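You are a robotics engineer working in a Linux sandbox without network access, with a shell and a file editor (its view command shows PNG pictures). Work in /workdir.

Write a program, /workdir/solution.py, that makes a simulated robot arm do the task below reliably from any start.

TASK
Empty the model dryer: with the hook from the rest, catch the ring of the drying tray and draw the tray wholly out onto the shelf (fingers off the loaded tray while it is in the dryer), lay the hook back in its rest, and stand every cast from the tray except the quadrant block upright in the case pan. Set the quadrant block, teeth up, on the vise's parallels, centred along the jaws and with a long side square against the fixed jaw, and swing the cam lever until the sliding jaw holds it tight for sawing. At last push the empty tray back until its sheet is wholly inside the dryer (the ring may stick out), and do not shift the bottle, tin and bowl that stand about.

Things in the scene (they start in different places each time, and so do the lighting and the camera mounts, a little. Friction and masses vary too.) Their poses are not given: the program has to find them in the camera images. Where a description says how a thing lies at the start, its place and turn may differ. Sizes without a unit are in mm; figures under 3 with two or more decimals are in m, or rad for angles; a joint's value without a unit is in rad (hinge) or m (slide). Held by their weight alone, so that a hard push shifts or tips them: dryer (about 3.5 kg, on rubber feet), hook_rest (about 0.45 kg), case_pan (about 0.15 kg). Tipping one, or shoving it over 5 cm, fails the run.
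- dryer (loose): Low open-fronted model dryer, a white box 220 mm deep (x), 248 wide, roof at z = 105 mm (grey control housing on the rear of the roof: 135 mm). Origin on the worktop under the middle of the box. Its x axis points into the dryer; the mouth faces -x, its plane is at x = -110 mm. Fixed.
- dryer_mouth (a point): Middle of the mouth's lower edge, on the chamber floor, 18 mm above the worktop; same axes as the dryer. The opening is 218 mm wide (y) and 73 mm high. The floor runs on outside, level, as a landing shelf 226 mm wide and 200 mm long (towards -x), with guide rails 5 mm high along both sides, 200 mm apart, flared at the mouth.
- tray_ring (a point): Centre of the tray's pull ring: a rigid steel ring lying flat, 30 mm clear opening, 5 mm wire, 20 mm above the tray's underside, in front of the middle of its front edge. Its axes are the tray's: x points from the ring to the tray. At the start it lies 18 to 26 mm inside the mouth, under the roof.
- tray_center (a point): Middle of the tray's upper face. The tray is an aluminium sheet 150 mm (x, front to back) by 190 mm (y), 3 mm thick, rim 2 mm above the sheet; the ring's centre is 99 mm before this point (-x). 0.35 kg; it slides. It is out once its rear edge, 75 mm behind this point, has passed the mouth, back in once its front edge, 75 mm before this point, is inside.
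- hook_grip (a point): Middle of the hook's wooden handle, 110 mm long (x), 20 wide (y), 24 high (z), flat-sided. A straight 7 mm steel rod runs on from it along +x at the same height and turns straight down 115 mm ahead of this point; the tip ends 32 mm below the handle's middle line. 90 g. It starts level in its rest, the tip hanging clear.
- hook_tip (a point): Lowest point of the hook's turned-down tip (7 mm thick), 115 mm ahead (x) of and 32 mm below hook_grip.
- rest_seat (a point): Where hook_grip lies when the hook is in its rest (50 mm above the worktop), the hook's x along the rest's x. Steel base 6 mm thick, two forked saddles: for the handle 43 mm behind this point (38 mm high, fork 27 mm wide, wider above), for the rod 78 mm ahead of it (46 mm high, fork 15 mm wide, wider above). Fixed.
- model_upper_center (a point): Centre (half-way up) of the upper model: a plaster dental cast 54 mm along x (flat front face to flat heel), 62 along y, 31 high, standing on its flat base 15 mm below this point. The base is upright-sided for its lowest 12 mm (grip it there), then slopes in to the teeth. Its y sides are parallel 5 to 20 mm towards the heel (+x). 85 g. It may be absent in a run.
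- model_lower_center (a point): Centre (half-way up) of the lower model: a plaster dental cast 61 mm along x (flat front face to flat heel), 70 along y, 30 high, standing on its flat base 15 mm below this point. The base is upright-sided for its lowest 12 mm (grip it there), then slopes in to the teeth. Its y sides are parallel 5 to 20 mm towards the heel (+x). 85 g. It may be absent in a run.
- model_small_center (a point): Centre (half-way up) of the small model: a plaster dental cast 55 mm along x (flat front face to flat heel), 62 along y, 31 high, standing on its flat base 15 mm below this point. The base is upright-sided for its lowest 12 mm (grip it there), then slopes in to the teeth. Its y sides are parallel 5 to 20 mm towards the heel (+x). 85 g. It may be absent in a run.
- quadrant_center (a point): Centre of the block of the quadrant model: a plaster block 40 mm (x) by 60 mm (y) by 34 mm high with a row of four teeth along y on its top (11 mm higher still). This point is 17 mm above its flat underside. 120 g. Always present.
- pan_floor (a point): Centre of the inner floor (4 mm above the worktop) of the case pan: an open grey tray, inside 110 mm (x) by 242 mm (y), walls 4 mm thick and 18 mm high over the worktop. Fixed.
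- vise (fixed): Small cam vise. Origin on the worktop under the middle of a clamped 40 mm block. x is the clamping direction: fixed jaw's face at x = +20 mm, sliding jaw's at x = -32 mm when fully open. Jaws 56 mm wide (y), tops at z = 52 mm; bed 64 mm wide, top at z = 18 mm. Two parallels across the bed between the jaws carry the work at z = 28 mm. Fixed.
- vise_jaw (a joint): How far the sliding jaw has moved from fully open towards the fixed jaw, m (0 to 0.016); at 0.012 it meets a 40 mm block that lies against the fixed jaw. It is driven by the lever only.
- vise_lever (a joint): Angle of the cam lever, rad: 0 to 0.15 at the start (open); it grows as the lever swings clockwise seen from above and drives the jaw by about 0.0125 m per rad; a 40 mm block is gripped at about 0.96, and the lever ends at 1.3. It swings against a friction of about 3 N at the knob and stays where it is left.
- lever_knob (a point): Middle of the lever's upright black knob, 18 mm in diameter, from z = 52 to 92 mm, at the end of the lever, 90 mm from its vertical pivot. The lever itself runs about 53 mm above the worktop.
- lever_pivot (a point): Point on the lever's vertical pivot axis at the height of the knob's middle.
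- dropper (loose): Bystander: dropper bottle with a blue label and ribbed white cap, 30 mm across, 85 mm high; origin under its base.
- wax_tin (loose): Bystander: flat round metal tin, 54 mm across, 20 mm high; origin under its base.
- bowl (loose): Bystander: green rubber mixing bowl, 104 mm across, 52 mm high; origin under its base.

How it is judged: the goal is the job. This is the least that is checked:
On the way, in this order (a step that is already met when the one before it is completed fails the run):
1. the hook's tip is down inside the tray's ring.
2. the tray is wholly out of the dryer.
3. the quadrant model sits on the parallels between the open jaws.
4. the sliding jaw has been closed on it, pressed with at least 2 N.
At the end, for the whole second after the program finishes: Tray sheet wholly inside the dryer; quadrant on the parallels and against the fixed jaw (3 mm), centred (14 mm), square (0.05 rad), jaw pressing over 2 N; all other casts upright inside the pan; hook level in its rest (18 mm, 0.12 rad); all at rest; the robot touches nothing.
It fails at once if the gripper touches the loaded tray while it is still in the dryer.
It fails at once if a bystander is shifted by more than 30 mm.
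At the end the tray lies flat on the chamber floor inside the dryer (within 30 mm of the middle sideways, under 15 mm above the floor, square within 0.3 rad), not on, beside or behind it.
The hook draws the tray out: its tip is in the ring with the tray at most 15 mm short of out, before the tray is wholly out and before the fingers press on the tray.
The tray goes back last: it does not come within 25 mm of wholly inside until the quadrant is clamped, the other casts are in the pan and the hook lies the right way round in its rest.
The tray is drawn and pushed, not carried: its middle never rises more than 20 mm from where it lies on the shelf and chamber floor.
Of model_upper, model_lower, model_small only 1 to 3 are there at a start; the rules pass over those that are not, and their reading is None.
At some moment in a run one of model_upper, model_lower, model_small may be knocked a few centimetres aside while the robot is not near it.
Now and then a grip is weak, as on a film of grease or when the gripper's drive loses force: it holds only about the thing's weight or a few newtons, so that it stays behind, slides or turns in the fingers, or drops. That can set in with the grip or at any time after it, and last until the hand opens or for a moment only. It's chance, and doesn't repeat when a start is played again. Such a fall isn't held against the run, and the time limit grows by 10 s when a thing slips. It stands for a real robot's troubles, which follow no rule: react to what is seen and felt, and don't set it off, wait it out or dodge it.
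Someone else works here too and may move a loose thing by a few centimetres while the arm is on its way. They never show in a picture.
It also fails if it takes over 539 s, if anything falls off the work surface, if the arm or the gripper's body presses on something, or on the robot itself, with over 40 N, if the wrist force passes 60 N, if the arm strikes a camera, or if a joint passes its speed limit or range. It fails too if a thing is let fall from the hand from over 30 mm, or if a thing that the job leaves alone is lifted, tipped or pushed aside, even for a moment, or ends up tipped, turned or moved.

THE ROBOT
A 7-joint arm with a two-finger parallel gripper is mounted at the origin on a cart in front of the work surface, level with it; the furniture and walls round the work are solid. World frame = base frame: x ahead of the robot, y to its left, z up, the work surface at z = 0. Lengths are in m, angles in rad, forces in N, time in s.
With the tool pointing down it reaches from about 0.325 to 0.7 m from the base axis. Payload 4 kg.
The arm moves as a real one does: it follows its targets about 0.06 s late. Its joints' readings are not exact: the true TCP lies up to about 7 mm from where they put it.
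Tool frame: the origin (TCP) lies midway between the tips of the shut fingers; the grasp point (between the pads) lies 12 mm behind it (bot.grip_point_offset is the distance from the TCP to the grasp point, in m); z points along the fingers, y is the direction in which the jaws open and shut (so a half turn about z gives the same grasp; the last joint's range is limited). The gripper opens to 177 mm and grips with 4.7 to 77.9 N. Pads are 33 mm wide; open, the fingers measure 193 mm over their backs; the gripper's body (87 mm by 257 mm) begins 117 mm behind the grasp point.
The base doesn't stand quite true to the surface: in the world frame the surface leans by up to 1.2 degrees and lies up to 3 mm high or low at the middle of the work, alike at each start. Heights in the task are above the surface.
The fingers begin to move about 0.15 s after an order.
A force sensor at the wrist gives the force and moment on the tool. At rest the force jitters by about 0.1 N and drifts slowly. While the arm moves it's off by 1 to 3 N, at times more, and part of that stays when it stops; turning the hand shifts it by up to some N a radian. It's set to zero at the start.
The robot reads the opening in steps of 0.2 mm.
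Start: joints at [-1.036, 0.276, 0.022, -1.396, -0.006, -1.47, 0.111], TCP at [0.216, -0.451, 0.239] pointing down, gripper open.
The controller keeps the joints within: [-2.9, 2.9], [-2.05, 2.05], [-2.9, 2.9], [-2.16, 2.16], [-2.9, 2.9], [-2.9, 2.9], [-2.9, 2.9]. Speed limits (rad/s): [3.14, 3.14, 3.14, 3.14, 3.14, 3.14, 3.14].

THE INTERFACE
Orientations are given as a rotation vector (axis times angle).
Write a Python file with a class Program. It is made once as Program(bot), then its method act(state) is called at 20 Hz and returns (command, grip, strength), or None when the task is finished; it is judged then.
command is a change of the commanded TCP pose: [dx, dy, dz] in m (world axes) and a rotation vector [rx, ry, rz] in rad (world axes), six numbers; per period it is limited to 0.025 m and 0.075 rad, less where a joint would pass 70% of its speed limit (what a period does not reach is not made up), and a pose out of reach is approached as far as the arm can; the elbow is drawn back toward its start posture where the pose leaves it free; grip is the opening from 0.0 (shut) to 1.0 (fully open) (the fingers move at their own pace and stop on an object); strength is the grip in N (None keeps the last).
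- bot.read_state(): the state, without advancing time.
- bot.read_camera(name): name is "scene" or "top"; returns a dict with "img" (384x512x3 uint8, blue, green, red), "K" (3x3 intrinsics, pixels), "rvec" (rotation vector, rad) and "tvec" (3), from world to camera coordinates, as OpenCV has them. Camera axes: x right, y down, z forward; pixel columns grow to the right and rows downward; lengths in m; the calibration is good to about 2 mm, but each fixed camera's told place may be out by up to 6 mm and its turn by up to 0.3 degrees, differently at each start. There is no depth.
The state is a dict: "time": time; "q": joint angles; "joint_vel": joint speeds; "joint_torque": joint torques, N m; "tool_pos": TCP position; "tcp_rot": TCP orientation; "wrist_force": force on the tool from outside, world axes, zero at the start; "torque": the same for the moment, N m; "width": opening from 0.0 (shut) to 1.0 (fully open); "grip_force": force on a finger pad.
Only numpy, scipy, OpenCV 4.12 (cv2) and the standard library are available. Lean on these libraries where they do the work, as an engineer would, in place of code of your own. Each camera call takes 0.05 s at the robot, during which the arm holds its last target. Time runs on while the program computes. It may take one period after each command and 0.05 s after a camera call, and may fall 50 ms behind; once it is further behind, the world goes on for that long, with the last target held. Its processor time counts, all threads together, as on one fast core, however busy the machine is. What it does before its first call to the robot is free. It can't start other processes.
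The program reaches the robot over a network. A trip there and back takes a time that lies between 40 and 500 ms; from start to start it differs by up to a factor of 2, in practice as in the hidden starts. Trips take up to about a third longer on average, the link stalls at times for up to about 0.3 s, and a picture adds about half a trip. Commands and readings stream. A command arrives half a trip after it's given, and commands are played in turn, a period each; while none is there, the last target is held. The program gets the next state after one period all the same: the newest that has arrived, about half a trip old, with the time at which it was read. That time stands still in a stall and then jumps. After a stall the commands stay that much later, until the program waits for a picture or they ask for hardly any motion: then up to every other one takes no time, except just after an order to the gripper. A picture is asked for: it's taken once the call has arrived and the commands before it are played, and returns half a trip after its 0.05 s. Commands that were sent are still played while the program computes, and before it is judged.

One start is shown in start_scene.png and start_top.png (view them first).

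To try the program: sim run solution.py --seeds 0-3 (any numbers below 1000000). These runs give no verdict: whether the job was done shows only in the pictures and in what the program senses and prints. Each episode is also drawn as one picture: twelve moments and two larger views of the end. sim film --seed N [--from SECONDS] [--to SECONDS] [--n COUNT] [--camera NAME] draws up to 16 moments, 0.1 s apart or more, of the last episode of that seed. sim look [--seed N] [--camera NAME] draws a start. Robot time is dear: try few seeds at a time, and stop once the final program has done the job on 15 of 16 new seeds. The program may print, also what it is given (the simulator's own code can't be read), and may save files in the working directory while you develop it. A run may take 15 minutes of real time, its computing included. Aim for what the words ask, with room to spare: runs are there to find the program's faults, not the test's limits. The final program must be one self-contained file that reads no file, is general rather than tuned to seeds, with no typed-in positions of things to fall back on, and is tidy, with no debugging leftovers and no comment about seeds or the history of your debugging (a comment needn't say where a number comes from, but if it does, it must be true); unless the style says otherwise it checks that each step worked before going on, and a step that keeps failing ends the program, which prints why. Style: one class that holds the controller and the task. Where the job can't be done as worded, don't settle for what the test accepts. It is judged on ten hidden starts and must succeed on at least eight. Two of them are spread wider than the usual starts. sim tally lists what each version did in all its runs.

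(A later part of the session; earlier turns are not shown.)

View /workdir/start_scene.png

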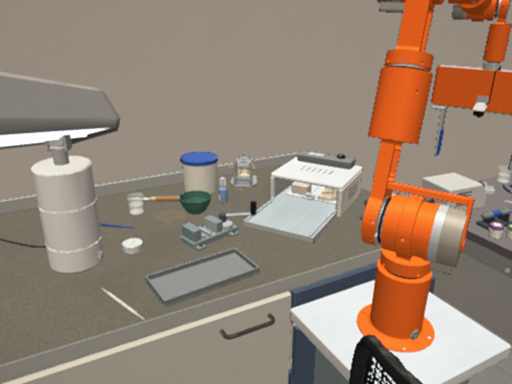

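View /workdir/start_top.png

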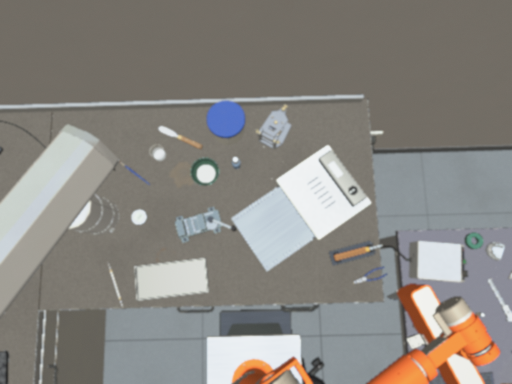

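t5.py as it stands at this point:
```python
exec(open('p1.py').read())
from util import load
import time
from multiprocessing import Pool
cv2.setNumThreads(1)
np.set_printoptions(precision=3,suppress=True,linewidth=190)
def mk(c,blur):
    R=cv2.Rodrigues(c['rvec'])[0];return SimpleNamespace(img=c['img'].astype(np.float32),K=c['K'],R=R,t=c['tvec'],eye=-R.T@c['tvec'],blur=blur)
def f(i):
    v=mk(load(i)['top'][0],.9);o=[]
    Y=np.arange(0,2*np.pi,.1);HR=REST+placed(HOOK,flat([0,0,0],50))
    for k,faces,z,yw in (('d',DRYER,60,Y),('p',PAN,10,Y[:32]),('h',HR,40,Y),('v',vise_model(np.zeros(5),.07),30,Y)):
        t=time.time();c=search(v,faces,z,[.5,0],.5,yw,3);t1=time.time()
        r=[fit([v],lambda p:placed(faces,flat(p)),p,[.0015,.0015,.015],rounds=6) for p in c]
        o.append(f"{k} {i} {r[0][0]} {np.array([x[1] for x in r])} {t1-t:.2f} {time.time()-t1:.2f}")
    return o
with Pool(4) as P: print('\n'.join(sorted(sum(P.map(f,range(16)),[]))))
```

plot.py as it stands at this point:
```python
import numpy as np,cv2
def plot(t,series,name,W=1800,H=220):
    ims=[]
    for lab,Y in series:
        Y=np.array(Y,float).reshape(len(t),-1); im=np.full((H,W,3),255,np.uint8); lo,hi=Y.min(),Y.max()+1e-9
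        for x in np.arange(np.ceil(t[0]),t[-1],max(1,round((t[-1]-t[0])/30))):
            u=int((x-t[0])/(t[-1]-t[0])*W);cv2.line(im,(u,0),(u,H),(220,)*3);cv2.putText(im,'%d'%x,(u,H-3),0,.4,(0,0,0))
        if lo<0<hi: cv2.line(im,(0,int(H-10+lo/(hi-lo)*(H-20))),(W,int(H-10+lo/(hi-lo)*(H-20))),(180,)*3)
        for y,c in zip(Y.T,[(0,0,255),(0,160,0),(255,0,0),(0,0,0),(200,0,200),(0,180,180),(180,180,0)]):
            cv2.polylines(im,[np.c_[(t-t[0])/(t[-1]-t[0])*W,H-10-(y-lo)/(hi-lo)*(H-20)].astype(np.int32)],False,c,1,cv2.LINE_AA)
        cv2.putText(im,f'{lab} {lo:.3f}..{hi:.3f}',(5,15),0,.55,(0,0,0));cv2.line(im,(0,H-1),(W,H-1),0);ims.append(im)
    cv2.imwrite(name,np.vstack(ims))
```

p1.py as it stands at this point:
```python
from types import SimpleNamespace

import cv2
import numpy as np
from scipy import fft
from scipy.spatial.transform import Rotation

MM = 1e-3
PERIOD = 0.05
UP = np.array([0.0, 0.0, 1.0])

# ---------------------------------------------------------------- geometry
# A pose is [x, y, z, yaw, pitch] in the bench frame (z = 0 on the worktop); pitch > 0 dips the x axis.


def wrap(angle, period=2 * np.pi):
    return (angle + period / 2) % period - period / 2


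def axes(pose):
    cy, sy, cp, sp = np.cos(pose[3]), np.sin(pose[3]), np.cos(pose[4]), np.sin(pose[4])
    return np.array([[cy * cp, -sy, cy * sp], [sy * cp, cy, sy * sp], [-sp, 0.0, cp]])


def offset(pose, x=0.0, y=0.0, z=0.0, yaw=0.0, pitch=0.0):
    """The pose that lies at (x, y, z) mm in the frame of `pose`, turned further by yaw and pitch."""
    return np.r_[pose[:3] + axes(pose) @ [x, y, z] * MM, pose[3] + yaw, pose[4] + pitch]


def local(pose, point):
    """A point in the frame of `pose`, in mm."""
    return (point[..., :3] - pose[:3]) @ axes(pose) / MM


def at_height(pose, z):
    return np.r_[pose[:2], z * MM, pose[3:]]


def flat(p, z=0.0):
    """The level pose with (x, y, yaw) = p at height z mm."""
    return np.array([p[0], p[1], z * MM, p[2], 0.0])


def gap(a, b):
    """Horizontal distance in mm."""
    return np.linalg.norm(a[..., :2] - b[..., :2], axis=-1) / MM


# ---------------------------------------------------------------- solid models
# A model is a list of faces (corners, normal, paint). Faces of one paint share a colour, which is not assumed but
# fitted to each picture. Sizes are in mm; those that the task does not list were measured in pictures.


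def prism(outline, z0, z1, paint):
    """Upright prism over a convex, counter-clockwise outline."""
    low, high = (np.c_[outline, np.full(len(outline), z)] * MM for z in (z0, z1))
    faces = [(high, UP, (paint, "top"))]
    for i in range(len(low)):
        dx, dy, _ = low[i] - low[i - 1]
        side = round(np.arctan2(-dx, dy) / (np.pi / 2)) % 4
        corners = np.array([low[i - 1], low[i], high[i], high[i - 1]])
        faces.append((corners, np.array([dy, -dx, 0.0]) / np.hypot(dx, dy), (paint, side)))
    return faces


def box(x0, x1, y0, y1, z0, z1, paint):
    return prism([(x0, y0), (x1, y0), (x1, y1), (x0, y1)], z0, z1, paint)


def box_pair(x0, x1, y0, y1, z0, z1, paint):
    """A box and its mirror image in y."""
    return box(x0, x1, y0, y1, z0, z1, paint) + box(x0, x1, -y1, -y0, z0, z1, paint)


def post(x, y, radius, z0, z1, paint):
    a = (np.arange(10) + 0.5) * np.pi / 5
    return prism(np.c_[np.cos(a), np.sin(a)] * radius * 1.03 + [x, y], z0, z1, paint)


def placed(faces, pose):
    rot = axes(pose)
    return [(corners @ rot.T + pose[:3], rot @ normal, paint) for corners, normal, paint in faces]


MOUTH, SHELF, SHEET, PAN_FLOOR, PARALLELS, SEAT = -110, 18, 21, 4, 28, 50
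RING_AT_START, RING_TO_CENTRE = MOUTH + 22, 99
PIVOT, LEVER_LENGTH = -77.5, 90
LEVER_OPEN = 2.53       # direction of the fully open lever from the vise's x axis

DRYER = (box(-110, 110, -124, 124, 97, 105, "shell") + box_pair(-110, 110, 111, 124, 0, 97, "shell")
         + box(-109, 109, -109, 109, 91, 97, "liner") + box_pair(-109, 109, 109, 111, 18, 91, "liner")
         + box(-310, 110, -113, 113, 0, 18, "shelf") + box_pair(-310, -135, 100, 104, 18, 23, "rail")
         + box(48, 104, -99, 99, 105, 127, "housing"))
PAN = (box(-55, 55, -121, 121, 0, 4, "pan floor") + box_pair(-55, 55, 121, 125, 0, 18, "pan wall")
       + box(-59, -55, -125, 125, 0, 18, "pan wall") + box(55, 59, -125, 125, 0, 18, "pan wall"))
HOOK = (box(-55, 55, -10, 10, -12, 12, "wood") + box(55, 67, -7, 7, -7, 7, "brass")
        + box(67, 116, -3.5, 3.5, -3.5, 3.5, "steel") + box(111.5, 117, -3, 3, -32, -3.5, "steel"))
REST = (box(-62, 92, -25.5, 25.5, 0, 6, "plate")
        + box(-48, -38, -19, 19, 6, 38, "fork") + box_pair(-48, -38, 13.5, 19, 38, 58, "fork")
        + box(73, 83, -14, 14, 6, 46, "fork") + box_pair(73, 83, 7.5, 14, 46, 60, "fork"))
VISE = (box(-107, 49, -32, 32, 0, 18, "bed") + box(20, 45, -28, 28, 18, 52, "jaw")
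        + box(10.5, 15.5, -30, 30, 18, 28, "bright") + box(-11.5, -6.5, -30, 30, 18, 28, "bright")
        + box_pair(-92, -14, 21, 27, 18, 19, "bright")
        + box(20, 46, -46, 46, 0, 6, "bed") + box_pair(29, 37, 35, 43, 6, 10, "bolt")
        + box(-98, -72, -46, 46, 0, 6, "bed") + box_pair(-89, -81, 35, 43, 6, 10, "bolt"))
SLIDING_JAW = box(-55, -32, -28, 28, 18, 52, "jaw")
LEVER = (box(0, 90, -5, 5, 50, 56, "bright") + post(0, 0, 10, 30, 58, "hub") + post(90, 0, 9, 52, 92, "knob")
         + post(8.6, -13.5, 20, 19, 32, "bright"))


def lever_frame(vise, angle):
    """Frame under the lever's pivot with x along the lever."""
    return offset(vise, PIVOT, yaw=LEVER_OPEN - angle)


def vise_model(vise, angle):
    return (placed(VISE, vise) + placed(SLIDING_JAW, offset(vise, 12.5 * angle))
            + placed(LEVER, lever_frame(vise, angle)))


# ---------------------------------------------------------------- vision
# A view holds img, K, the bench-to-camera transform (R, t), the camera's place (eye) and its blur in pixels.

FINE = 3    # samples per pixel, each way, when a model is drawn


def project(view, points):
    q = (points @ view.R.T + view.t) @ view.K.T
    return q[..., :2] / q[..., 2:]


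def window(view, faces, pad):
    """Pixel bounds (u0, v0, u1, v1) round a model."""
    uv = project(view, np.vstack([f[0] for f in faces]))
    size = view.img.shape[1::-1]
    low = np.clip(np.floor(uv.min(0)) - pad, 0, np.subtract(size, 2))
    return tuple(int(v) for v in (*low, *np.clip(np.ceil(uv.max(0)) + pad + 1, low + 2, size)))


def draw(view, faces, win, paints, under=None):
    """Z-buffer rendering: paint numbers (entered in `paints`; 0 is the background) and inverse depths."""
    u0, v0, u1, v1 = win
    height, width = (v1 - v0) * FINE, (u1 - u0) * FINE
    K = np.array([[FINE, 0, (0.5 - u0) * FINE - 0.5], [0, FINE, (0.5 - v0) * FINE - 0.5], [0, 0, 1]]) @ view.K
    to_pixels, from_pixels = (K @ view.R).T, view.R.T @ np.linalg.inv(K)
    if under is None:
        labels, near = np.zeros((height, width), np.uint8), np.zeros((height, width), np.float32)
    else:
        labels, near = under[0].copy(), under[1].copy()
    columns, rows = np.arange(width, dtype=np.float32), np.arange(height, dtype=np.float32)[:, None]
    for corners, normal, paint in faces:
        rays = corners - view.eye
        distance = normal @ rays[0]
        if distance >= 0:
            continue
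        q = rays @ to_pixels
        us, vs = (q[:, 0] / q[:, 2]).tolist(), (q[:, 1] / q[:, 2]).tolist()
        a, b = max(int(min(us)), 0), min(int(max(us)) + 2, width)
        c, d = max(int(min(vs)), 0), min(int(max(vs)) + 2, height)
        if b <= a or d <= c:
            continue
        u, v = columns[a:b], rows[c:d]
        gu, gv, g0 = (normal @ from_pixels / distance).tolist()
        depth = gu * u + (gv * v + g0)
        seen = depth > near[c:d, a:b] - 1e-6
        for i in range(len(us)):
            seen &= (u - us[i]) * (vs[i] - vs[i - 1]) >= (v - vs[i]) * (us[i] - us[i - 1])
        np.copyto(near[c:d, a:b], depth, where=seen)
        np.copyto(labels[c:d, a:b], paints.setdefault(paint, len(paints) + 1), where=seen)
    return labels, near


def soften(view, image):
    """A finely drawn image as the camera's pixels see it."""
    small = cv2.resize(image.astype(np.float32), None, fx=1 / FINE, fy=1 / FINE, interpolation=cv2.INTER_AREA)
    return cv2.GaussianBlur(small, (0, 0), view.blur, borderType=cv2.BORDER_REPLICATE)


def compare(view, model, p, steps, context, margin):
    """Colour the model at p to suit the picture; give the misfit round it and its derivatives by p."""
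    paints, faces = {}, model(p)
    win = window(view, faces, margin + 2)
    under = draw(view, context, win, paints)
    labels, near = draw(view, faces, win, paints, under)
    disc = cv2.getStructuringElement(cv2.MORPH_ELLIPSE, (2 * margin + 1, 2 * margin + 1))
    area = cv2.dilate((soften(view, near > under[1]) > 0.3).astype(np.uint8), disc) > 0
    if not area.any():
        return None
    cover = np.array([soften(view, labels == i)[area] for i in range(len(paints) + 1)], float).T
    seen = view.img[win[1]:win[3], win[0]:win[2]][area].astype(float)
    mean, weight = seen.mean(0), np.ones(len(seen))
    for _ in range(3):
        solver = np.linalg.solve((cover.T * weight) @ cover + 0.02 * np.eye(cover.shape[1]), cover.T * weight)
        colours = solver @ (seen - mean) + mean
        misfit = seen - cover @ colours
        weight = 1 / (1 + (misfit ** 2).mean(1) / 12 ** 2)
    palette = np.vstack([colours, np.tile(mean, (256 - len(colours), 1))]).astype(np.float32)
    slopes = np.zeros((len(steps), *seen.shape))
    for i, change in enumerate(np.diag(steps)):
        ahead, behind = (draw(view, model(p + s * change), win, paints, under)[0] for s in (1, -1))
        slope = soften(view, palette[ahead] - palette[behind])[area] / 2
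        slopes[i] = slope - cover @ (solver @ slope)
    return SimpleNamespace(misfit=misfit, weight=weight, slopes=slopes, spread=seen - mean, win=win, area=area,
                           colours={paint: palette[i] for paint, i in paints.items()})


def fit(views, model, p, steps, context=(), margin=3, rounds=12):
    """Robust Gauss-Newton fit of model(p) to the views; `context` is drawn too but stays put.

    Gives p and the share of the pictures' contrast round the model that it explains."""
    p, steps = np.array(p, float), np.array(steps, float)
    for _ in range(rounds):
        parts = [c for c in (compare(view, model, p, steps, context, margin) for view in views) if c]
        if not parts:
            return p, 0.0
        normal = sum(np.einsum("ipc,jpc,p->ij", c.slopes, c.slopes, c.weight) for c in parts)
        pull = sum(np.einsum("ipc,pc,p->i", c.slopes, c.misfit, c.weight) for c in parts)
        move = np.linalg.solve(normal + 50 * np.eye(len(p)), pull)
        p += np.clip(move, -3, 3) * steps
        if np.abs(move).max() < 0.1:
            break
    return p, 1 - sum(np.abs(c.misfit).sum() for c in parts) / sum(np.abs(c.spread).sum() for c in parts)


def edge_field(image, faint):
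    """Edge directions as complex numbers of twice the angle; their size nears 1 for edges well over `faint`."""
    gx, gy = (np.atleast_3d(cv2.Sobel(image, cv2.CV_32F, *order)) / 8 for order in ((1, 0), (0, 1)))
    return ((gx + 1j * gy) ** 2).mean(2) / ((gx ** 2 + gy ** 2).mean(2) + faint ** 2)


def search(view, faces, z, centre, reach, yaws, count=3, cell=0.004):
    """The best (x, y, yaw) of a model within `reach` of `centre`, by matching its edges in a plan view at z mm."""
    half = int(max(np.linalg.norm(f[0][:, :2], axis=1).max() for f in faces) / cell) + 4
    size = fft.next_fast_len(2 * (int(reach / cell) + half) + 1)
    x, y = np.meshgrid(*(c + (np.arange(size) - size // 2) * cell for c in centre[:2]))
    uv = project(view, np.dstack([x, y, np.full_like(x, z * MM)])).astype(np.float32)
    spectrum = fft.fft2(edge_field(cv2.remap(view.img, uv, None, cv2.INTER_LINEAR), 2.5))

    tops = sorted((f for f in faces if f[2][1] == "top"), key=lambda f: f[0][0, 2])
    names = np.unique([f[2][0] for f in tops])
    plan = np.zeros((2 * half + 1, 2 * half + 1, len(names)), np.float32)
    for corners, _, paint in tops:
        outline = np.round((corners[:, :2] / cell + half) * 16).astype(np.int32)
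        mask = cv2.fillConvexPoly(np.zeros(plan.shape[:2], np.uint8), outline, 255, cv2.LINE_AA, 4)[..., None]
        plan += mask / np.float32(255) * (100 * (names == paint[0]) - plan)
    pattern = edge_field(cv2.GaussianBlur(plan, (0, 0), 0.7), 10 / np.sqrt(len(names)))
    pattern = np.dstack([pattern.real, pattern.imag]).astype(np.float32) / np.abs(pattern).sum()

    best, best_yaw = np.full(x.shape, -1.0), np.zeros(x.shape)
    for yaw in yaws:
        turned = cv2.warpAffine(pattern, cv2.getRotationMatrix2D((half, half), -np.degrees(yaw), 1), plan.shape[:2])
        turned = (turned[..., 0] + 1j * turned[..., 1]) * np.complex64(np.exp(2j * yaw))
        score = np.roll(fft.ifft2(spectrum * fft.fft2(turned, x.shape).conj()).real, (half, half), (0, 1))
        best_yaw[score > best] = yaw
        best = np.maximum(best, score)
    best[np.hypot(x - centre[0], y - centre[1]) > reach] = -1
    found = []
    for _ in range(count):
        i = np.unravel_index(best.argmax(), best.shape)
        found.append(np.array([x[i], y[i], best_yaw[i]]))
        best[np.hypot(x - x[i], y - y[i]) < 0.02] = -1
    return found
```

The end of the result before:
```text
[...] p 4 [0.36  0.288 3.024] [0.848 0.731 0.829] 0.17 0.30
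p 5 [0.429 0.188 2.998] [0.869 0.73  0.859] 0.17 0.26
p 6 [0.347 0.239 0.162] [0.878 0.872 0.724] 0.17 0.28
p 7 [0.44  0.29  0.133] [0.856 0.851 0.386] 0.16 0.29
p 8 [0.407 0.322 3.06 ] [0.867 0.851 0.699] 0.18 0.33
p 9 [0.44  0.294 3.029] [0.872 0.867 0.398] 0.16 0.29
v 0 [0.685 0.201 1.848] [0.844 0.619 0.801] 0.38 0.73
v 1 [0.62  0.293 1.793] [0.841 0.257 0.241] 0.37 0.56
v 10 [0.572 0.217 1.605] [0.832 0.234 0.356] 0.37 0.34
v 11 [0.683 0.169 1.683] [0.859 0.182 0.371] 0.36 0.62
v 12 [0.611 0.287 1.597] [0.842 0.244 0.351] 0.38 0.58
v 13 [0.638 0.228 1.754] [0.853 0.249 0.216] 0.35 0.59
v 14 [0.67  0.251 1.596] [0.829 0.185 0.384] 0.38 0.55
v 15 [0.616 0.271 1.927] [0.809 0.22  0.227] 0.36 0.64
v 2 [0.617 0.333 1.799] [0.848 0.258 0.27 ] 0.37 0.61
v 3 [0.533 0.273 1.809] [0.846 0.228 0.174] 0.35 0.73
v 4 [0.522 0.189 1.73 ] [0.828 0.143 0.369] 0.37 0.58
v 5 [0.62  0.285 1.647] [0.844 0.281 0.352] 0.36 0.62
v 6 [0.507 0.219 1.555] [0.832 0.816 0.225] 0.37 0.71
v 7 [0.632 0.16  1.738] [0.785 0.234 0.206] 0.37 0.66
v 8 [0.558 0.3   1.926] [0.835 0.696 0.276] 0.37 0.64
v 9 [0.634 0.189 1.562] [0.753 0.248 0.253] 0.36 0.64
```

```bash
cd /workdir; python3 - <<'E'
s=open('p1.py').read()
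s=s.replace("spectrum = fft.fft2(edge_field(cv2.remap(view.img, uv, None, cv2.INTER_LINEAR), 2.5))","spectrum = fft.fft2(edge_field(cv2.remap(view.img, uv, None, cv2.INTER_LINEAR) @ OPPONENT.T, 2.5))")
s=s.replace("FINE = 3    # samples per pixel, each way, when a model is drawn\n","FINE = 3    # samples per pixel, each way, when a model is drawn\nOPPONENT = np.array([[0.4, 0.4, 0.4], [0, -2, 2], [2, -1, -1]], np.float32)     # brightness and two hues\n")
s=s.replace("    best[np.hypot(x - centre[0], y - centre[1]) > reach] = -1\n","    best[(np.hypot(x - centre[0], y - centre[1]) > reach) | (np.hypot(x, y) < 0.25)] = -1\n")
s+='''
def locate(view, faces, z, centre, reach, yaws, count=4, base=0.0):
    """Search for a model that stands at height `base` mm and fit the best match. Gives its pose and the fit."""
    def model(p):
        return placed(faces, flat(p, base))

    steps = [1.5 * MM, 1.5 * MM, 0.015]
    tries = [fit([view], model, p, steps, rounds=3) for p in search(view, faces, base + z, centre, reach, yaws, count)]
    p, quality = fit([view], model, max(tries, key=lambda t: t[1])[0], steps)
    return flat([p[0], p[1], wrap(p[2])], base), quality

'''
open('p1.py','w').write(s)
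s=open('t5.py').read()
s=s.replace("yw,3)","yw,4)").replace("rounds=6","rounds=3")
open('t5.py','w').write(s)
E
OMP_NUM_THREADS=1 python3 t5.py | awk '{print}' | cut -c1-70 | paste - -
```

```text
d 0 [ 0.629 -0.215  5.255] [0.75  0.629 0.55  0.595] 0.63 0.87	d 1 [ 0.649 -0.187  5.327] [0.792 0.628 0.559 0.561] 0.61 0.92
d 10 [ 0.632 -0.264  5.156] [0.739 0.648 0.518 0.556] 0.61 0.88	d 11 [ 0.627 -0.282  5.117] [0.814 0.596 0.581 0.472] 0.61 0.89
d 12 [ 0.639 -0.245  5.164] [0.69  0.591 0.513 0.548] 0.64 0.86	d 13 [ 0.638 -0.289  5.172] [0.746 0.53  0.472 0.581] 0.63 0.93
d 14 [ 0.636 -0.226  5.317] [0.782 0.514 0.545 0.645] 0.64 0.93	d 15 [ 0.662 -0.222  5.117] [0.776 0.539 0.463 0.324] 0.64 0.85
d 2 [ 0.669 -0.176  5.258] [0.811 0.593 0.595 0.513] 0.62 0.89	d 3 [ 0.674 -0.2    5.257] [0.815 0.537 0.477 0.572] 0.64 0.89
d 4 [ 0.63  -0.258  5.121] [0.751 0.554 0.517 0.467] 0.60 0.89	d 5 [ 0.617 -0.291  5.177] [0.767 0.564 0.588 0.462] 0.61 0.89
d 6 [ 0.665 -0.222  5.202] [0.786 0.486 0.46  0.589] 0.60 0.87	d 7 [ 0.614 -0.29   5.168] [0.758 0.513 0.523 0.431] 0.63 0.94
d 8 [ 0.638 -0.185  5.203] [0.792 0.539 0.451 0.483] 0.61 0.90	d 9 [ 0.622 -0.227  5.293] [0.794 0.47  0.502 0.504] 0.61 0.88
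h 0 [ 0.386 -0.279  5.143] [0.795 0.618 0.336 0.334] 0.26 0.28	h 1 [ 0.389 -0.266  4.965] [0.808 0.588 0.344 0.353] 0.27 0.27
h 10 [ 0.423 -0.254  4.845] [0.771 0.636 0.291 0.298] 0.29 0.26	h 11 [ 0.383 -0.174  4.942] [0.769 0.559 0.336 0.366] 0.27 0.28
h 12 [ 0.417 -0.233  5.088] [0.84  0.637 0.278 0.303] 0.27 0.28	h 13 [ 0.425 -0.305  4.977] [0.822 0.619 0.283 0.329] 0.29 0.28
h 14 [ 0.357 -0.219  5.154] [0.815 0.649 0.299 0.349] 0.28 0.28	h 15 [ 0.452 -0.204  4.853] [0.791 0.236 0.3   0.631] 0.29 0.27
h 2 [ 0.461 -0.324  5.173] [0.836 0.653 0.336 0.469] 0.26 0.28	h 3 [ 0.451 -0.194  4.904] [0.775 0.58  0.284 0.31 ] 0.25 0.26
h 4 [ 0.453 -0.331  5.018] [0.809 0.689 0.254 0.272] 0.25 0.27	h 5 [ 0.362 -0.219  5.046] [0.819 0.234 0.301 0.639] 0.26 0.27
h 6 [ 0.461 -0.26   5.001] [0.837 0.28  0.642 0.308] 0.29 0.24	h 7 [ 0.363 -0.228  4.96 ] [0.836 0.263 0.622 0.31 ] 0.27 0.25
h 8 [ 0.454 -0.245  5.13 ] [0.845 0.638 0.224 0.29 ] 0.28 0.27	h 9 [ 0.445 -0.313  5.002] [0.843 0.24  0.658 0.2  ] 0.29 0.27
p 0 [0.361 0.227 0.153] [0.899 0.786 0.693 0.121] 0.17 0.21	p 1 [ 0.452  0.333 -0.027] [0.85  0.785 0.68  0.353] 0.17 0.21
p 10 [0.433 0.196 0.051] [0.789 0.34  0.601 0.378] 0.18 0.24	p 11 [0.53  0.22  0.158] [0.828 0.15  0.328 0.131] 0.17 0.23
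p 12 [0.452 0.205 2.994] [0.842 0.753 0.626 0.317] 0.18 0.24	p 13 [0.364 0.236 0.184] [0.828 0.623 0.696 0.054] 0.17 0.22
p 14 [0.387 0.192 0.13 ] [0.785 0.328 0.389 0.095] 0.17 0.28	p 15 [0.438 0.295 2.961] [0.849 0.719 0.619 0.255] 0.18 0.22
p 2 [0.359 0.273 3.003] [0.827 0.657 0.663 0.381] 0.17 0.23	p 3 [0.354 0.281 0.091] [0.835 0.649 0.696 0.321] 0.16 0.22
p 4 [0.36  0.288 3.023] [0.848 0.649 0.711 0.319] 0.17 0.24	p 5 [0.429 0.188 2.998] [0.869 0.668 0.713 0.329] 0.17 0.22
p 6 [0.347 0.239 0.163] [0.878 0.752 0.655 0.329] 0.17 0.23	p 7 [0.44  0.29  0.132] [0.856 0.738 0.632 0.3  ] 0.17 0.24
p 8 [0.407 0.323 3.066] [0.861 0.712 0.631 0.322] 0.18 0.32	p 9 [0.44  0.294 3.027] [0.871 0.742 0.389 0.632] 0.18 0.21
v 0 [0.684 0.201 1.856] [0.83  0.604 0.656 0.386] 0.36 0.48	v 1 [0.62  0.293 1.793] [0.843 0.514 0.445 0.366] 0.37 0.49
v 10 [0.572 0.217 1.605] [0.832 0.553 0.389 0.453] 0.38 0.48	v 11 [0.683 0.169 1.684] [0.853 0.521 0.358 0.177] 0.38 0.45
v 12 [0.611 0.287 1.597] [0.842 0.548 0.48  0.179] 0.39 0.48	v 13 [0.638 0.228 1.754] [0.855 0.561 0.369 0.201] 0.38 0.50
v 14 [0.67  0.251 1.596] [0.829 0.518 0.361 0.276] 0.38 0.48	v 15 [0.616 0.271 1.924] [0.809 0.294 0.447 0.409] 0.39 0.50
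v 2 [0.617 0.333 1.798] [0.846 0.558 0.366 0.437] 0.37 0.49	v 3 [0.533 0.273 1.809] [0.845 0.485 0.501 0.381] 0.37 0.40
v 4 [0.522 0.189 1.73 ] [0.828 0.608 0.442 0.183] 0.37 0.49	v 5 [0.62  0.285 1.647] [0.84  0.614 0.483 0.202] 0.37 0.47
v 6 [0.506 0.219 1.562] [0.824 0.603 0.546 0.337] 0.37 0.47	v 7 [0.632 0.16  1.747] [0.787 0.58  0.613 0.213] 0.36 0.49
v 8 [0.557 0.3   1.926] [0.836 0.452 0.364 0.509] 0.39 0.50	v 9 [0.634 0.189 1.565] [0.746 0.557 0.563 0.198] 0.37 0.48
```

```bash
cd /workdir; cat > s1.py <<'E'

OPENING = 177
PARK = np.array([0.20, -0.42, 0.20, -1.12, 0.0])
FULL_TURN = np.arange(0, 2 * np.pi, 0.1)
class Program:
    def __init__(self, bot):
        self.bot = bot
        self.state = bot.read_state()
        self.bench = Rotation.identity()
        self.bench_origin = np.zeros(3)
        self.camera_shift = {"top": np.zeros(3), "scene": np.zeros(3)}
        self.target = self._tcp()
        self.opening, self.strength = OPENING, 20.0
        self.steps = self._job()

    def act(self, state):
        self.state = state
        try:
            command = next(self.steps)
        except StopIteration:
            return None
        except RuntimeError as error:
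            print(f"Stopped at {state['time']:.0f} s: {error}")
            return None
        return command, self.opening / OPENING, self.strength

    # ------------------------------------------------------------ sensing

    def _to_bench(self, point):
        return self.bench.inv().apply(point - self.bench_origin)

    def _orientation(self, pose):
        """World orientation of the tool, which points down from a pose."""
        return self.bench * Rotation.from_matrix(axes(pose) * [1, -1, -1])

    def _tcp(self):
        ahead = (self.bench.inv() * Rotation.from_rotvec(self.state["tcp_rot"])).apply([1, 0, 0])
        position = self._to_bench(self.state["tool_pos"])
        bearing = np.arctan2(position[1], position[0])
        return np.r_[position, bearing + wrap(np.arctan2(ahead[1], ahead[0]) - bearing), -np.arcsin(ahead[2])]

    def _force(self):
        return self.bench.inv().apply(self.state["wrist_force"])

    def _width(self):
        return self.state["width"] * OPENING

    def _view(self, name, picture=None):
        picture = picture or self.bot.read_camera(name)
        rot = Rotation.from_rotvec(picture["rvec"])
        eye = self._to_bench(-rot.inv().apply(picture["tvec"])) + self.camera_shift[name]
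        R = (rot * self.bench).as_matrix()
        return SimpleNamespace(img=picture["img"].astype(np.float32), K=picture["K"], R=R, t=-R @ eye, eye=eye,
                               blur={"top": 0.9, "scene": 0.7}[name], picture=picture)

    # ------------------------------------------------------------ motion

    def _command(self, pose):
        turn = self._orientation(pose) * self._orientation(self.target).inv()
        command = np.r_[self.bench.apply(pose[:3] - self.target[:3]), turn.as_rotvec()]
        self.target = np.array(pose)
        return command

    def _wait(self, seconds):
        for _ in range(round(seconds / PERIOD)):
            yield np.zeros(6)

    def _glide(self, pose, speed=0.2, arc=False):
        """Move smoothly to a pose, in a straight line or in an arc round the base, without waiting for the arm."""
        start, end = self.target.copy(), np.array(pose)
        length = np.linalg.norm(end[:3] - start[:3])
        duration = max(length / speed, np.abs(end[3:] - start[3:]).max() / 0.9, np.sqrt(length * 3), 0.2)
        if arc:
            for p in (start, end):
                p[:2] = np.hypot(p[0], p[1]), np.arctan2(p[1], p[0])
        for u in np.linspace(0, 1, int(duration / PERIOD) + 2)[1:]:
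            p = start + (end - start) * u * u * (3 - 2 * u)
            if arc:
                p[:2] = p[0] * np.cos(p[1]), p[0] * np.sin(p[1])
            yield self._command(p)

    def _settle(self):
        """Wait until the arm is at its target."""
        for tick in range(80):
            miss = self._tcp() - self.target
            if tick > 2 and np.linalg.norm(miss[:3]) < 1.0 * MM and np.abs(miss[3:]).max() < 0.01:
                yield from self._wait(0.15)
                return
            yield np.zeros(6)
        print("settle failed", miss)

    def _adopt(self):
        """Take the pose in which the arm rests for the commanded one."""
        yield from self._wait(1.5)
        goal, self.target = self.target, self._tcp()
        roll = self._orientation(self.target) * Rotation.from_rotvec(self.state["tcp_rot"]).inv()
        yield np.r_[0, 0, 0, roll.as_rotvec()]

    def _move(self, pose, speed=0.2):
        yield from self._glide(pose, speed)
        yield from self._settle()

    def _travel(self, pose, height, speed=0.27):
        """Rise to `height` mm, swing over to a pose and go down to it."""
        level = max(height, pose[2] / MM)
        if self.target[2] < (height - 1) * MM:
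            yield from self._glide(at_height(self.target, height))
        yield from self._glide(at_height(pose, level), speed, arc=True)
        if level > pose[2] / MM + 0.1:
            yield from self._glide(pose)
        yield from self._settle()

    def _creep(self, pose, limit, lead=5.0, speed=0.03):
        """Move in a line until the force against the motion passes `limit` N. Gives whether it did.

        The target never leads the measured pose by more than `lead` mm, which bounds the force on the yielding arm
        however late the readings are."""
        start, bias = self.target.copy(), self._force()
        length = np.linalg.norm(pose[:3] - start[:3])
        direction, sent = (pose[:3] - start[:3]) / length, 0.0
        for _ in range(int(200 + 400 * length / (lead * MM * 10))):
            done = (self._tcp()[:3] - start[:3]) @ direction
            if (bias - self._force()) @ direction > limit:
                self.contact = self.state["tool_pos"].copy()
                yield self._command(start + (pose - start) * done / length)
                return True
            if sent >= length and done > length - 0.6 * MM:
                break
            sent = min(length, sent + speed * PERIOD, max(sent, done + lead * MM))
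            yield self._command(start + (pose - start) * sent / length)
        return False

    def _touch(self, x=0.0, y=0.0, z=0.0):
        """Feel along (x, y, z) mm in the hand's frame and back off a little. Gives the world point of contact or None."""
        start = self.target
        touched = yield from self._creep(offset(start, x, y, z), 3.0, lead=4.0 if z else 6.0)
        yield from self._glide(offset(self.target, *(-3 * np.sign([x, y, z]))))
        return self.contact if touched else None

    def _fingers(self, opening, strength):
        """Open or close the fingers and wait until they have arrived or press on something."""
        self.opening, self.strength = opening, strength
        closing, widths = opening < self._width(), []
        for _ in range(70):
            yield np.zeros(6)
            widths.append(self._width())
            pressing = closing and self.state["grip_force"] > 0.6 * strength and np.ptp(widths[-4:]) < 0.3
            if len(widths) > 4 and (pressing or abs(widths[-1] - opening) < 1.5):
                break

    def _fit_vise(self, view, vise, lever):
        p, quality = fit([view], lambda p: vise_model(flat(p), p[3]), [vise[0], vise[1], vise[3], lever],
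                         [1.5 * MM, 1.5 * MM, 0.02, 0.02])
        return flat(p), p[3], quality

    def _job(self):
        yield from self._adopt()
        top = self._view("top"); self._view("scene")
        centre = np.array([0.5, 0])
        dryer, q = locate(top, DRYER, 60, centre, 0.5, FULL_TURN, 2)
        vise, q = locate(top, vise_model(np.zeros(5), 0.07), 30, centre, 0.5, FULL_TURN, 2)
        vise, lever, q = self._fit_vise(top, vise, 0.07)
        self.opening = 0
        self.tag='cal'
        pts, rails = [], []
        for side in (-1, 1):
            yield from self._travel(offset(dryer, -180, side * 74, SHELF + 12), 130 if side < 0 else 0)
            p = yield from self._touch(z=-24)
            pts.append(p - [0, 0, SHELF * MM])
            yield from self._move(offset(self.target, z=-1.5))
            rails.append((yield from self._touch(y=side * 35)))
            yield from self._glide(offset(self.target, z=12))
        shift_y = np.mean([local(dryer, r)[1] for r in rails])
        print('rails', [local(dryer, r) for r in rails])
        yield from self._move(offset(dryer, -145, 117 + shift_y, 40))
        wall = yield from self._touch(x=35)
        shift_x = local(dryer, wall)[0] + 16.5 - MOUTH
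        shift = axes(dryer) @ [shift_x, shift_y, 0] * MM
        yield from self._glide(offset(self.target, x=-15))
        yield from self._travel(offset(vise + np.r_[shift, 0, 0], -6, 0, 64), 108)
        p = yield from self._touch(z=-48)
        pts.append(p - [0, 0, PARALLELS * MM])
        yield from self._settle()
        jaw = yield from self._touch(x=20)
        normal = np.cross(pts[1] - pts[0], pts[2] - pts[0]); normal *= np.sign(normal[2]) / np.linalg.norm(normal)
        print('normal', normal, 'h at .5,0', (normal @ pts[0] - normal[0] * .5) / normal[2], pts)
        world = self.target.copy()
        self.bench = Rotation.from_rotvec(np.cross(UP, normal))
        self.bench_origin = UP * (normal @ pts[0]) / normal[2]
        self.target[:3] = self._to_bench(world[:3])
        yield np.r_[0, 0, 0, self.bench.as_rotvec()]
        top = self._view("top", top.picture)
        p, q = fit([top], lambda p: placed(DRYER, flat(p)), dryer[[0, 1, 3]], [1.5 * MM, 1.5 * MM, .01]); dryer = flat(p)
        vise, lever, q = self._fit_vise(top, vise, lever)
        sy = np.mean([local(dryer, self._to_bench(r))[1] for r in rails]); sx = local(dryer, self._to_bench(wall))[0] + 16.5 - MOUTH
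        shift = axes(dryer) @ [sx, sy, 0] * MM
        self.camera_shift["top"] = shift
        vise[:3] += shift; dryer[:3] += shift
        print('shift', shift, 'vise residual', local(vise, self._to_bench(jaw))[0] + 16.5 - 20, 'lever', lever, self.state['time'])
        self.tag='park'
        yield from self._travel(PARK, 120)
        top = self._view("top"); scene = self._view("scene")
        hook, q = locate(top, REST + placed(HOOK, flat([0, 0, 0], SEAT)), 40, centre, .5, FULL_TURN, 3)
        print('dryer moved', locate(top, DRYER, 60, dryer, .06, dryer[3] + np.arange(-.3, .31, .1), 1)[0] - dryer)
        hook = at_height(hook, SEAT); grip = offset(hook, 15, 0, -11.5)
        self.opening = 48; self.tag='hookhover'
        yield from self._travel(offset(grip, z=40), 130)
        self._view("top"); self._view("scene")
        self.tag='hookgrip'
        yield from self._creep(grip, 4, lead=8)
        f0 = self._force()
        yield from self._fingers(0, 8); print('hook', self._width(), (self._force() - f0) @ axes(grip))
        yield from self._fingers(0, 60); print('hook', self._width(), (self._force() - f0) @ axes(grip), self.state['torque'])
        yield from self._move(at_height(grip, 140), .1); yield from self._wait(.5)
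        print('held', (self._force() - f0) @ axes(grip), self.state['torque'])
        tip = lambda x, z: offset(dryer, x - 100, 0, z + 20.5)
        self.tag='stage'
        yield from self._travel(tip(-135, 48), 140, .2)
        self._view("top"); self._view("scene")
        self.tag='insert'
        print((yield from self._creep(tip(RING_AT_START, 48), 2.5, lead=10)))
        print((yield from self._creep(tip(RING_AT_START, 27), 2, lead=4)))
        self._view("top"); self._view("scene")
        self.tag='pull'
        for x in (-160, -240, -315):
            print((yield from self._creep(tip(x, 27), 12, lead=20, speed=.04)))
            self._view("top"); self._view("scene")
        self.tag='unhook'
        yield from self._glide(tip(-305, 27)); yield from self._move(tip(-305, 120), .1)
        self._view("top"); self._view("scene")
        self.tag='return'
        yield from self._travel(offset(grip, z=30), 140, .2)
        self._view("top"); self._view("scene")
        print((yield from self._creep(offset(grip, z=-2), 2.5, lead=5)), self._tcp() - grip)
        yield from self._fingers(48, 20)
        self.tag='park2'
        yield from self._travel(PARK, 130)
        self._view("top"); self._view("scene"); self._view("top")
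E
cat > dev.py <<'E'

import pickle as _pk, traceback as _tb
np.set_printoptions(precision=4, suppress=True, linewidth=170)
_Base = Program
class Program(_Base):
    tag = ''
    def __init__(s, bot):
        s._log, s._pics, s._name = [], [], None
        super().__init__(bot)
    def _where(s):
        g, n = s.steps, []
        while g is not None and hasattr(g, 'gi_code'):
            n.append(g.gi_code.co_name); g = g.gi_yieldfrom
        return '/'.join(n[1:])
    def _view(s, name, picture=None):
        v = super()._view(name, picture)
        if picture is None:
            if s._name is None: s._name = 'data/run_%08.0f.pkl' % (abs(v.picture['tvec'][1]) * 1e8)
            s._pics.append(dict(tag=s.tag or '/'.join(f.name for f in _tb.extract_stack()[:-1] if f.name[0]=='_'), name=name, time=s.state['time'], tcp=s._tcp(), width=s._width(), view={**vars(v), 'img': None},
                mem={k: np.copy(x) for k, x in vars(s).items() if isinstance(x, (np.ndarray, float))}))
        return v
    def act(s, st):
        try: r = super().act(st)
        except Exception: print(_tb.format_exc()); r = None
        s._log.append(dict(st, cmd=s.target.copy(), tcp=s._tcp(), where=s._where(), g=s.opening))
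        if r is None or (st['time'] > 20 and len(s._log) % 600 == 0 and False):
            _pk.dump((s._log, s._pics), open(s._name, 'wb'))
            if r is None: print('LOG', s._name)
        return r
E
cat > go.sh <<'E'
#!/bin/bash
# usage: go.sh file seeds
sim run $1 --seeds $2 | tee last.txt
python3 - <<'P'
import re,os
seed=None
for l in open('last.txt'):
    m=re.match(r'seed (\d+): ',l)
    if m: seed=int(m[1])
    m=re.search(r'LOG (\S+)',l)
    if m and os.path.exists(m[1]): os.rename(m[1],f'data/log{seed}.pkl')
P
E
chmod +x go.sh; cat p1.py s1.py dev.py > e2.py; time ./go.sh e2.py 0-1
```

```text
seed 0: ran (34.61 s, 1.75 s of it while the program computed)
  peaks (forces smoothed over 0.04 s; joint_speed as a share of its limit): {'wrist_N': 5.38, 'joint_speed': 0.32}
  printed:
    settle failed [-0.0026 -0.0024  0.0037 -0.006  -0.0069]
    Traceback (most recent call last):
      File "/workdir/e2.py", line 536, in act
        try: r = super().act(st)
                 ~~~~~~~~~~~^^^^
      File "/workdir/e2.py", line 294, in act
        command = next(self.steps)
      File "/workdir/e2.py", line 444, in _job
        pts.append(p - [0, 0, SHELF * MM])
                   ~~^~~~~~~~~~~~~~~~~~~~
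    TypeError: unsupported operand type(s) for -: 'NoneType' and 'list'
    
    LOG data/run_64534547.pkl
seed 1: ran (34.97 s, 1.77 s of it while the program computed)
  peaks (forces smoothed over 0.04 s; joint_speed as a share of its limit): {'wrist_N': 7.33, 'joint_speed': 0.25}
  printed:
    settle failed [-0.0026 -0.0023  0.0037 -0.006  -0.0069]
    Traceback (most recent call last):
      File "/workdir/e2.py", line 536, in act
        try: r = super().act(st)
                 ~~~~~~~~~~~^^^^
      File "/workdir/e2.py", line 294, in act
        command = next(self.steps)
      File "/workdir/e2.py", line 444, in _job
        pts.append(p - [0, 0, SHELF * MM])
                   ~~^~~~~~~~~~~~~~~~~~~~
    TypeError: unsupported operand type(s) for -: 'NoneType' and 'list'
    
    LOG data/run_61318302.pkl
seed 0 drawn, picture: /workdir/pics/film_21_0.png
seed 1 drawn, picture: /workdir/pics/film_21_1.png
2 run

real	1m12.772s
user	0m0.074s
sys	0m0.035s
```

```bash
cd /workdir; cat > pl.py <<'E'
import pickle,sys;from plot import *
L,P=pickle.load(open(f'data/log{sys.argv[1]}.pkl','rb'))
if len(sys.argv)>2: L=[l for l in L if float(sys.argv[2])<=l['time']<=float(sys.argv[3])]
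g=lambda k:np.array([l[k] for l in L])
t=g('time');e=g('tcp')-g('cmd')
plot(t,[('pos',g('tcp')[:,:3]),('err',np.clip(e[:,:3],-.008,.008)),('rot err',np.clip(e[:,3:],-.02,.02)),('F',g('wrist_force')),('T',g('torque')),('w',np.c_[g('width')*177,g('g'),g('grip_force')]),('q',g('q'))],'pics/p.png',H=190)
E
python3 pl.py 0; python3 -c "
import pickle;L,P=pickle.load(open('data/log0.pkl','rb'))
for l in L[:70:3]:print(l['time'],l['tool_pos'].round(4),l['cmd'].round(4))"
```

View /workdir/pics/p.png

```text
0.0 [ 0.2181 -0.4488  0.2349] [ 0.2181 -0.4488  0.2349 -1.1192  0.0068]
0.0 [ 0.2181 -0.4488  0.2349] [ 0.2181 -0.4488  0.2349 -1.1192  0.0068]
0.075 [ 0.2182 -0.4488  0.2349] [ 0.2181 -0.4488  0.2349 -1.1192  0.0068]
0.25 [ 0.2182 -0.4488  0.2348] [ 0.2181 -0.4488  0.2349 -1.1192  0.0068]
0.3833 [ 0.2182 -0.4488  0.2349] [ 0.2181 -0.4488  0.2349 -1.1192  0.0068]
0.5167 [ 0.2182 -0.4488  0.2348] [ 0.2181 -0.4488  0.2349 -1.1192  0.0068]
0.6667 [ 0.2182 -0.4488  0.2348] [ 0.2181 -0.4488  0.2349 -1.1192  0.0068]
0.85 [ 0.2182 -0.4488  0.2348] [ 0.2181 -0.4488  0.2349 -1.1192  0.0068]
0.975 [ 0.2182 -0.4488  0.2348] [ 0.2181 -0.4488  0.2349 -1.1192  0.0068]
1.1583 [ 0.2182 -0.4488  0.2348] [ 0.2181 -0.4488  0.2349 -1.1192  0.0068]
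1.3083 [ 0.2182 -0.4488  0.2348] [ 0.2182 -0.4488  0.2348 -1.119   0.0069]
4.4083 [ 0.2156 -0.4512  0.2385] [ 0.2271 -0.4439  0.2325 -1.1173  0.0067]
4.625 [ 0.2156 -0.4511  0.2385] [ 0.2508 -0.4297  0.2262 -1.1125  0.0063]
4.725 [ 0.2156 -0.4512  0.2385] [ 0.2849 -0.406   0.2167 -1.1053  0.0057]
4.8917 [ 0.2158 -0.451   0.2387] [ 0.3241 -0.3729  0.2049 -1.0964  0.0049]
5.0 [ 0.2184 -0.45    0.2385] [ 0.3635 -0.3313  0.1916 -1.0864  0.004 ]
5.2333 [ 0.2585 -0.4246  0.2275] [ 0.399  -0.2835  0.1778 -1.0759  0.0031]
5.325 [ 0.2826 -0.4093  0.2214] [ 0.4278 -0.2331  0.1643 -1.0657  0.0022]
5.5333 [ 0.3367 -0.3615  0.2046] [ 0.4487 -0.1845  0.1519 -1.0564  0.0014]
5.65 [ 0.3674 -0.3272  0.1941] [ 4.6200e-01 -1.4250e-01  1.4150e-01 -1.0485e+00  8.0000e-04]
5.8167 [ 0.4059 -0.2722  0.179 ] [ 4.6910e-01 -1.1150e-01  1.3400e-01 -1.0429e+00  3.0000e-04]
5.9917 [ 0.4273 -0.2287  0.1663] [ 0.4719 -0.0959  0.1303 -1.04    0.    ]
6.1083 [ 0.4477 -0.1862  0.1568] [ 0.4721 -0.0948  0.1213 -1.0398  0.    ]
6.275 [ 0.4617 -0.1403  0.1462] [ 0.4721 -0.0948  0.0868 -1.0398  0.    ]
```

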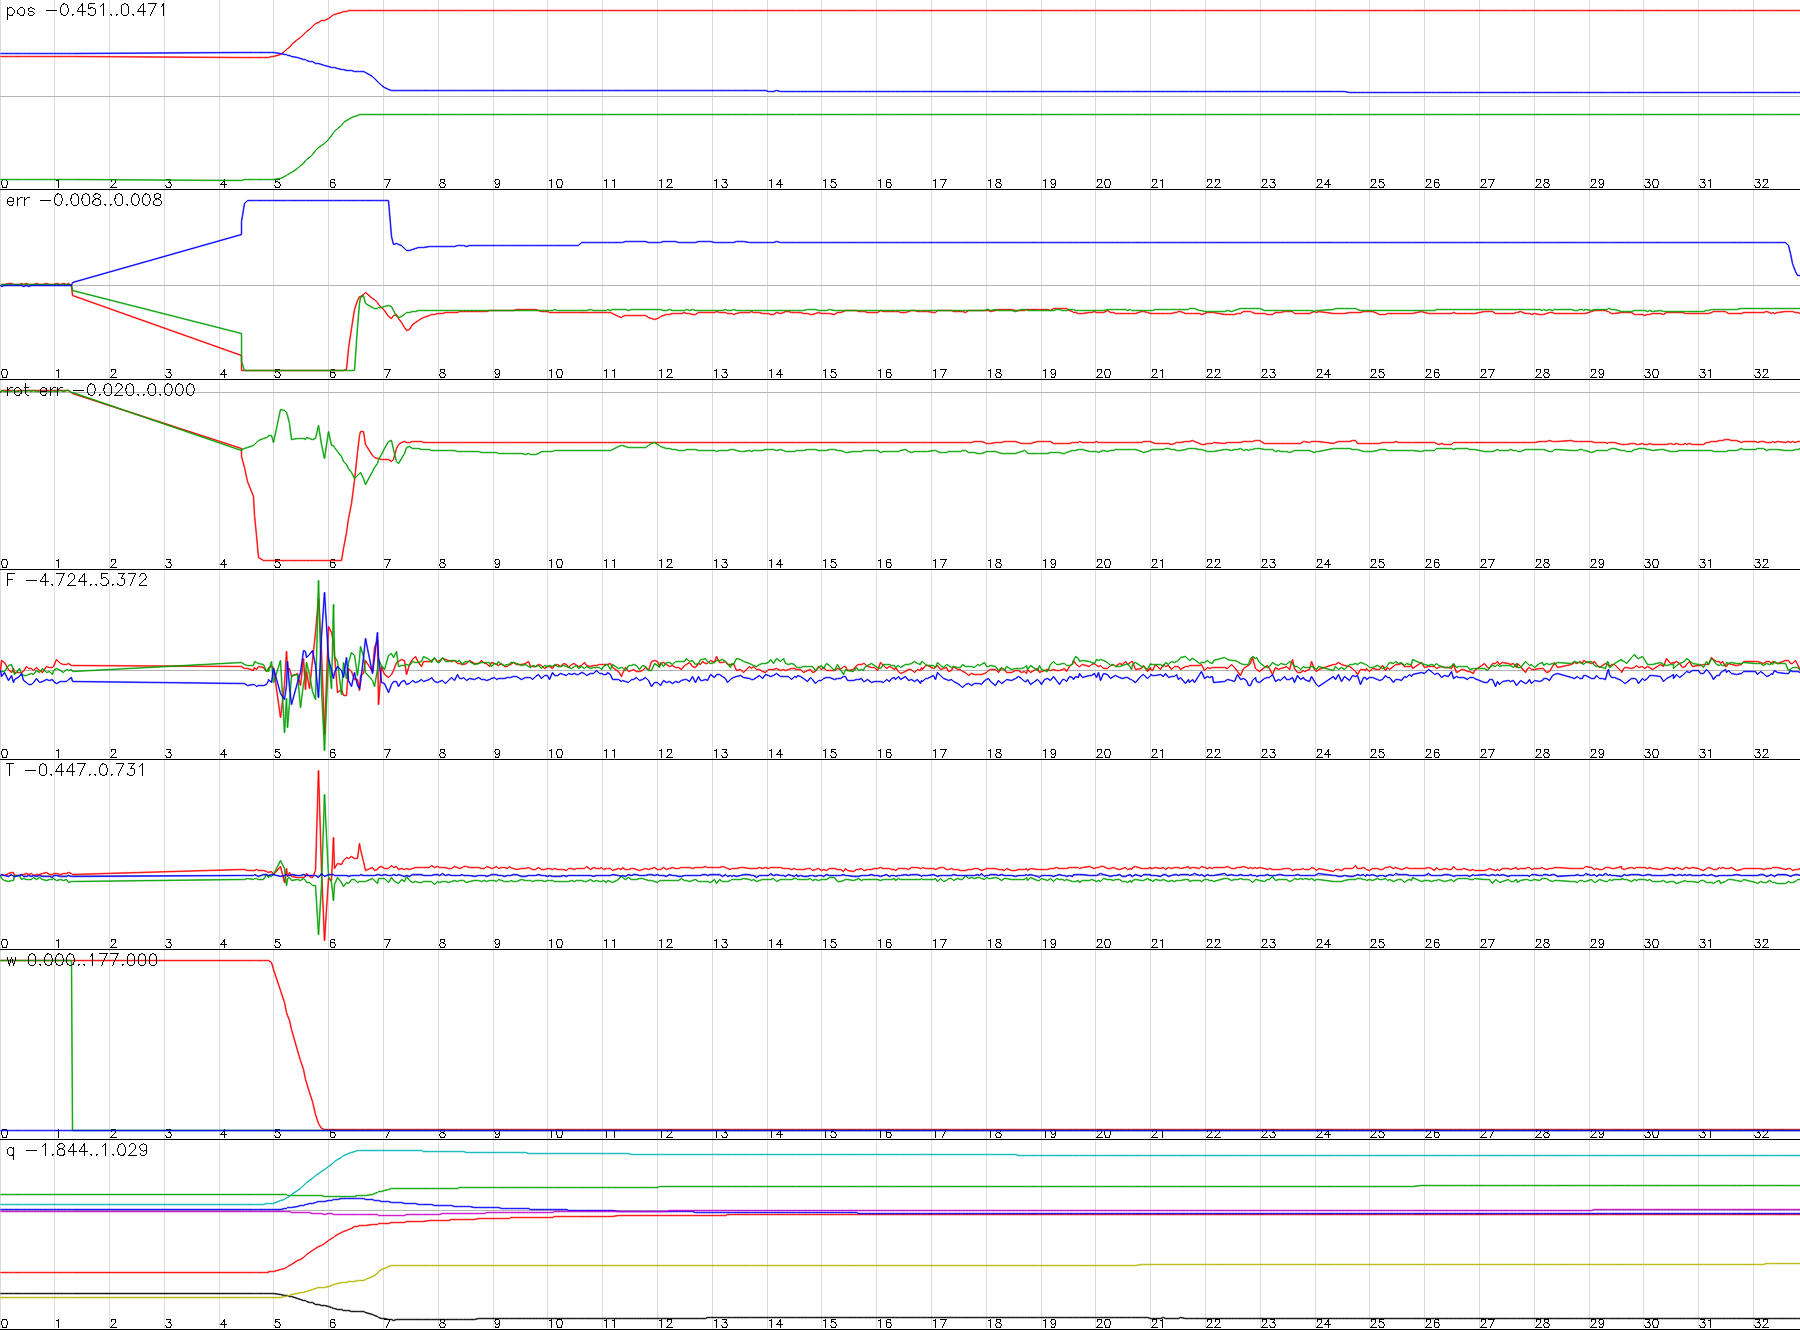

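```bash
cd /workdir; python3 - <<'E'
s=open('s1.py').read()
s=s.replace("""        yield from self._wait(1.5)
        goal, self.target = self.target, self._tcp()
""","""        yield from self._glide(offset(self.target, z=1))
        yield from self._wait(1.8)
        self.target = self._tcp()
""")
open('s1.py','w').write(s)
E
cat p1.py s1.py dev.py > e2.py; time ./go.sh e2.py 0-1
```

```text
seed 0: ran (106.6 s, 2.18 s of it while the program computed)
  peaks (forces smoothed over 0.04 s; joint_speed as a share of its limit): {'wrist_N': 21.52, 'joint_speed': 0.36}; upsets: ['model_upper knocked at 52.8 s']
  printed:
    settle failed [-0.     -0.0004 -0.0015 -0.0054 -0.0001]
    rails [array([-180.2369,  -89.5305,   17.3832]), array([-180.3671,   94.8262,   19.0855])]
    normal [-0.0042 -0.0169  0.9998] h at .5,0 -0.00045847706931468604 [array([ 0.4725, -0.0949, -0.0022]), array([ 0.5998, -0.0202, -0.0004]), array([0.6862, 0.2001, 0.0037])]
    shift [-0.0001  0.0049  0.    ] vise residual 1.4764564893879566 lever 0.13754631586744429 44.9833
    dryer moved [ 0.      0.      0.     -0.0001  0.    ]
    hook 20.01077790304397 [-0.1613 -0.4827  1.6073]
    hook 19.82719278466742 [ 0.2632 -0.436  -0.8128] [ 0.025  -0.0399 -0.0007]
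    held [ 0.3922 -0.6504 -0.772 ] [ 0.0251 -0.0273  0.0023]
    False
    False
    False
    False
    False
    True [ 0.0002 -0.0002 -0.0008 -0.     -0.0002]
    LOG data/run_64534547.pkl
seed 1: ran (113.97 s, 2.02 s of it while the program computed)
  peaks (forces smoothed over 0.04 s; joint_speed as a share of its limit): {'wrist_N': 21.46, 'joint_speed': 0.37}; upsets: ['model_small knocked at 44.1 s']
  printed:
    settle failed [ 0.0001 -0.0003 -0.0014 -0.0046 -0.0006]
    rails [array([-179.8241,  -87.0505,   17.6744]), array([-180.3722,   97.4679,   19.315 ])]
    normal [-0.0027 -0.0183  0.9998] h at .5,0 -0.00037217737607548543 [array([ 0.4834, -0.0829, -0.0019]), array([ 0.6037,  0.0031, -0.    ]), array([0.6285, 0.2862, 0.0052])]
    shift [ 0.0073 -0.0019  0.    ] vise residual 1.4031595309731273 lever 0.049003699221397044 46.9417
    dryer moved [0.     0.     0.     0.0002 0.    ]
    hook 20.01077790304397 [-0.2951  0.1577  1.9307]
    hook 19.82719278466742 [0.2064 0.5143 0.6548] [ 0.0241 -0.0499  0.0132]
    held [-0.1296  0.5938 -0.5898] [ 0.0046 -0.0256 -0.0007]
    False
    False
    False
    False
    False
    True [-0.      0.     -0.0006  0.      0.0003]
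    LOG data/run_61318302.pkl
seed 0 drawn, picture: /workdir/pics/film_23_0.png
seed 1 drawn, picture: /workdir/pics/film_23_1.png
2 run

real	3m7.933s
user	0m0.090s
sys	0m0.021s
```

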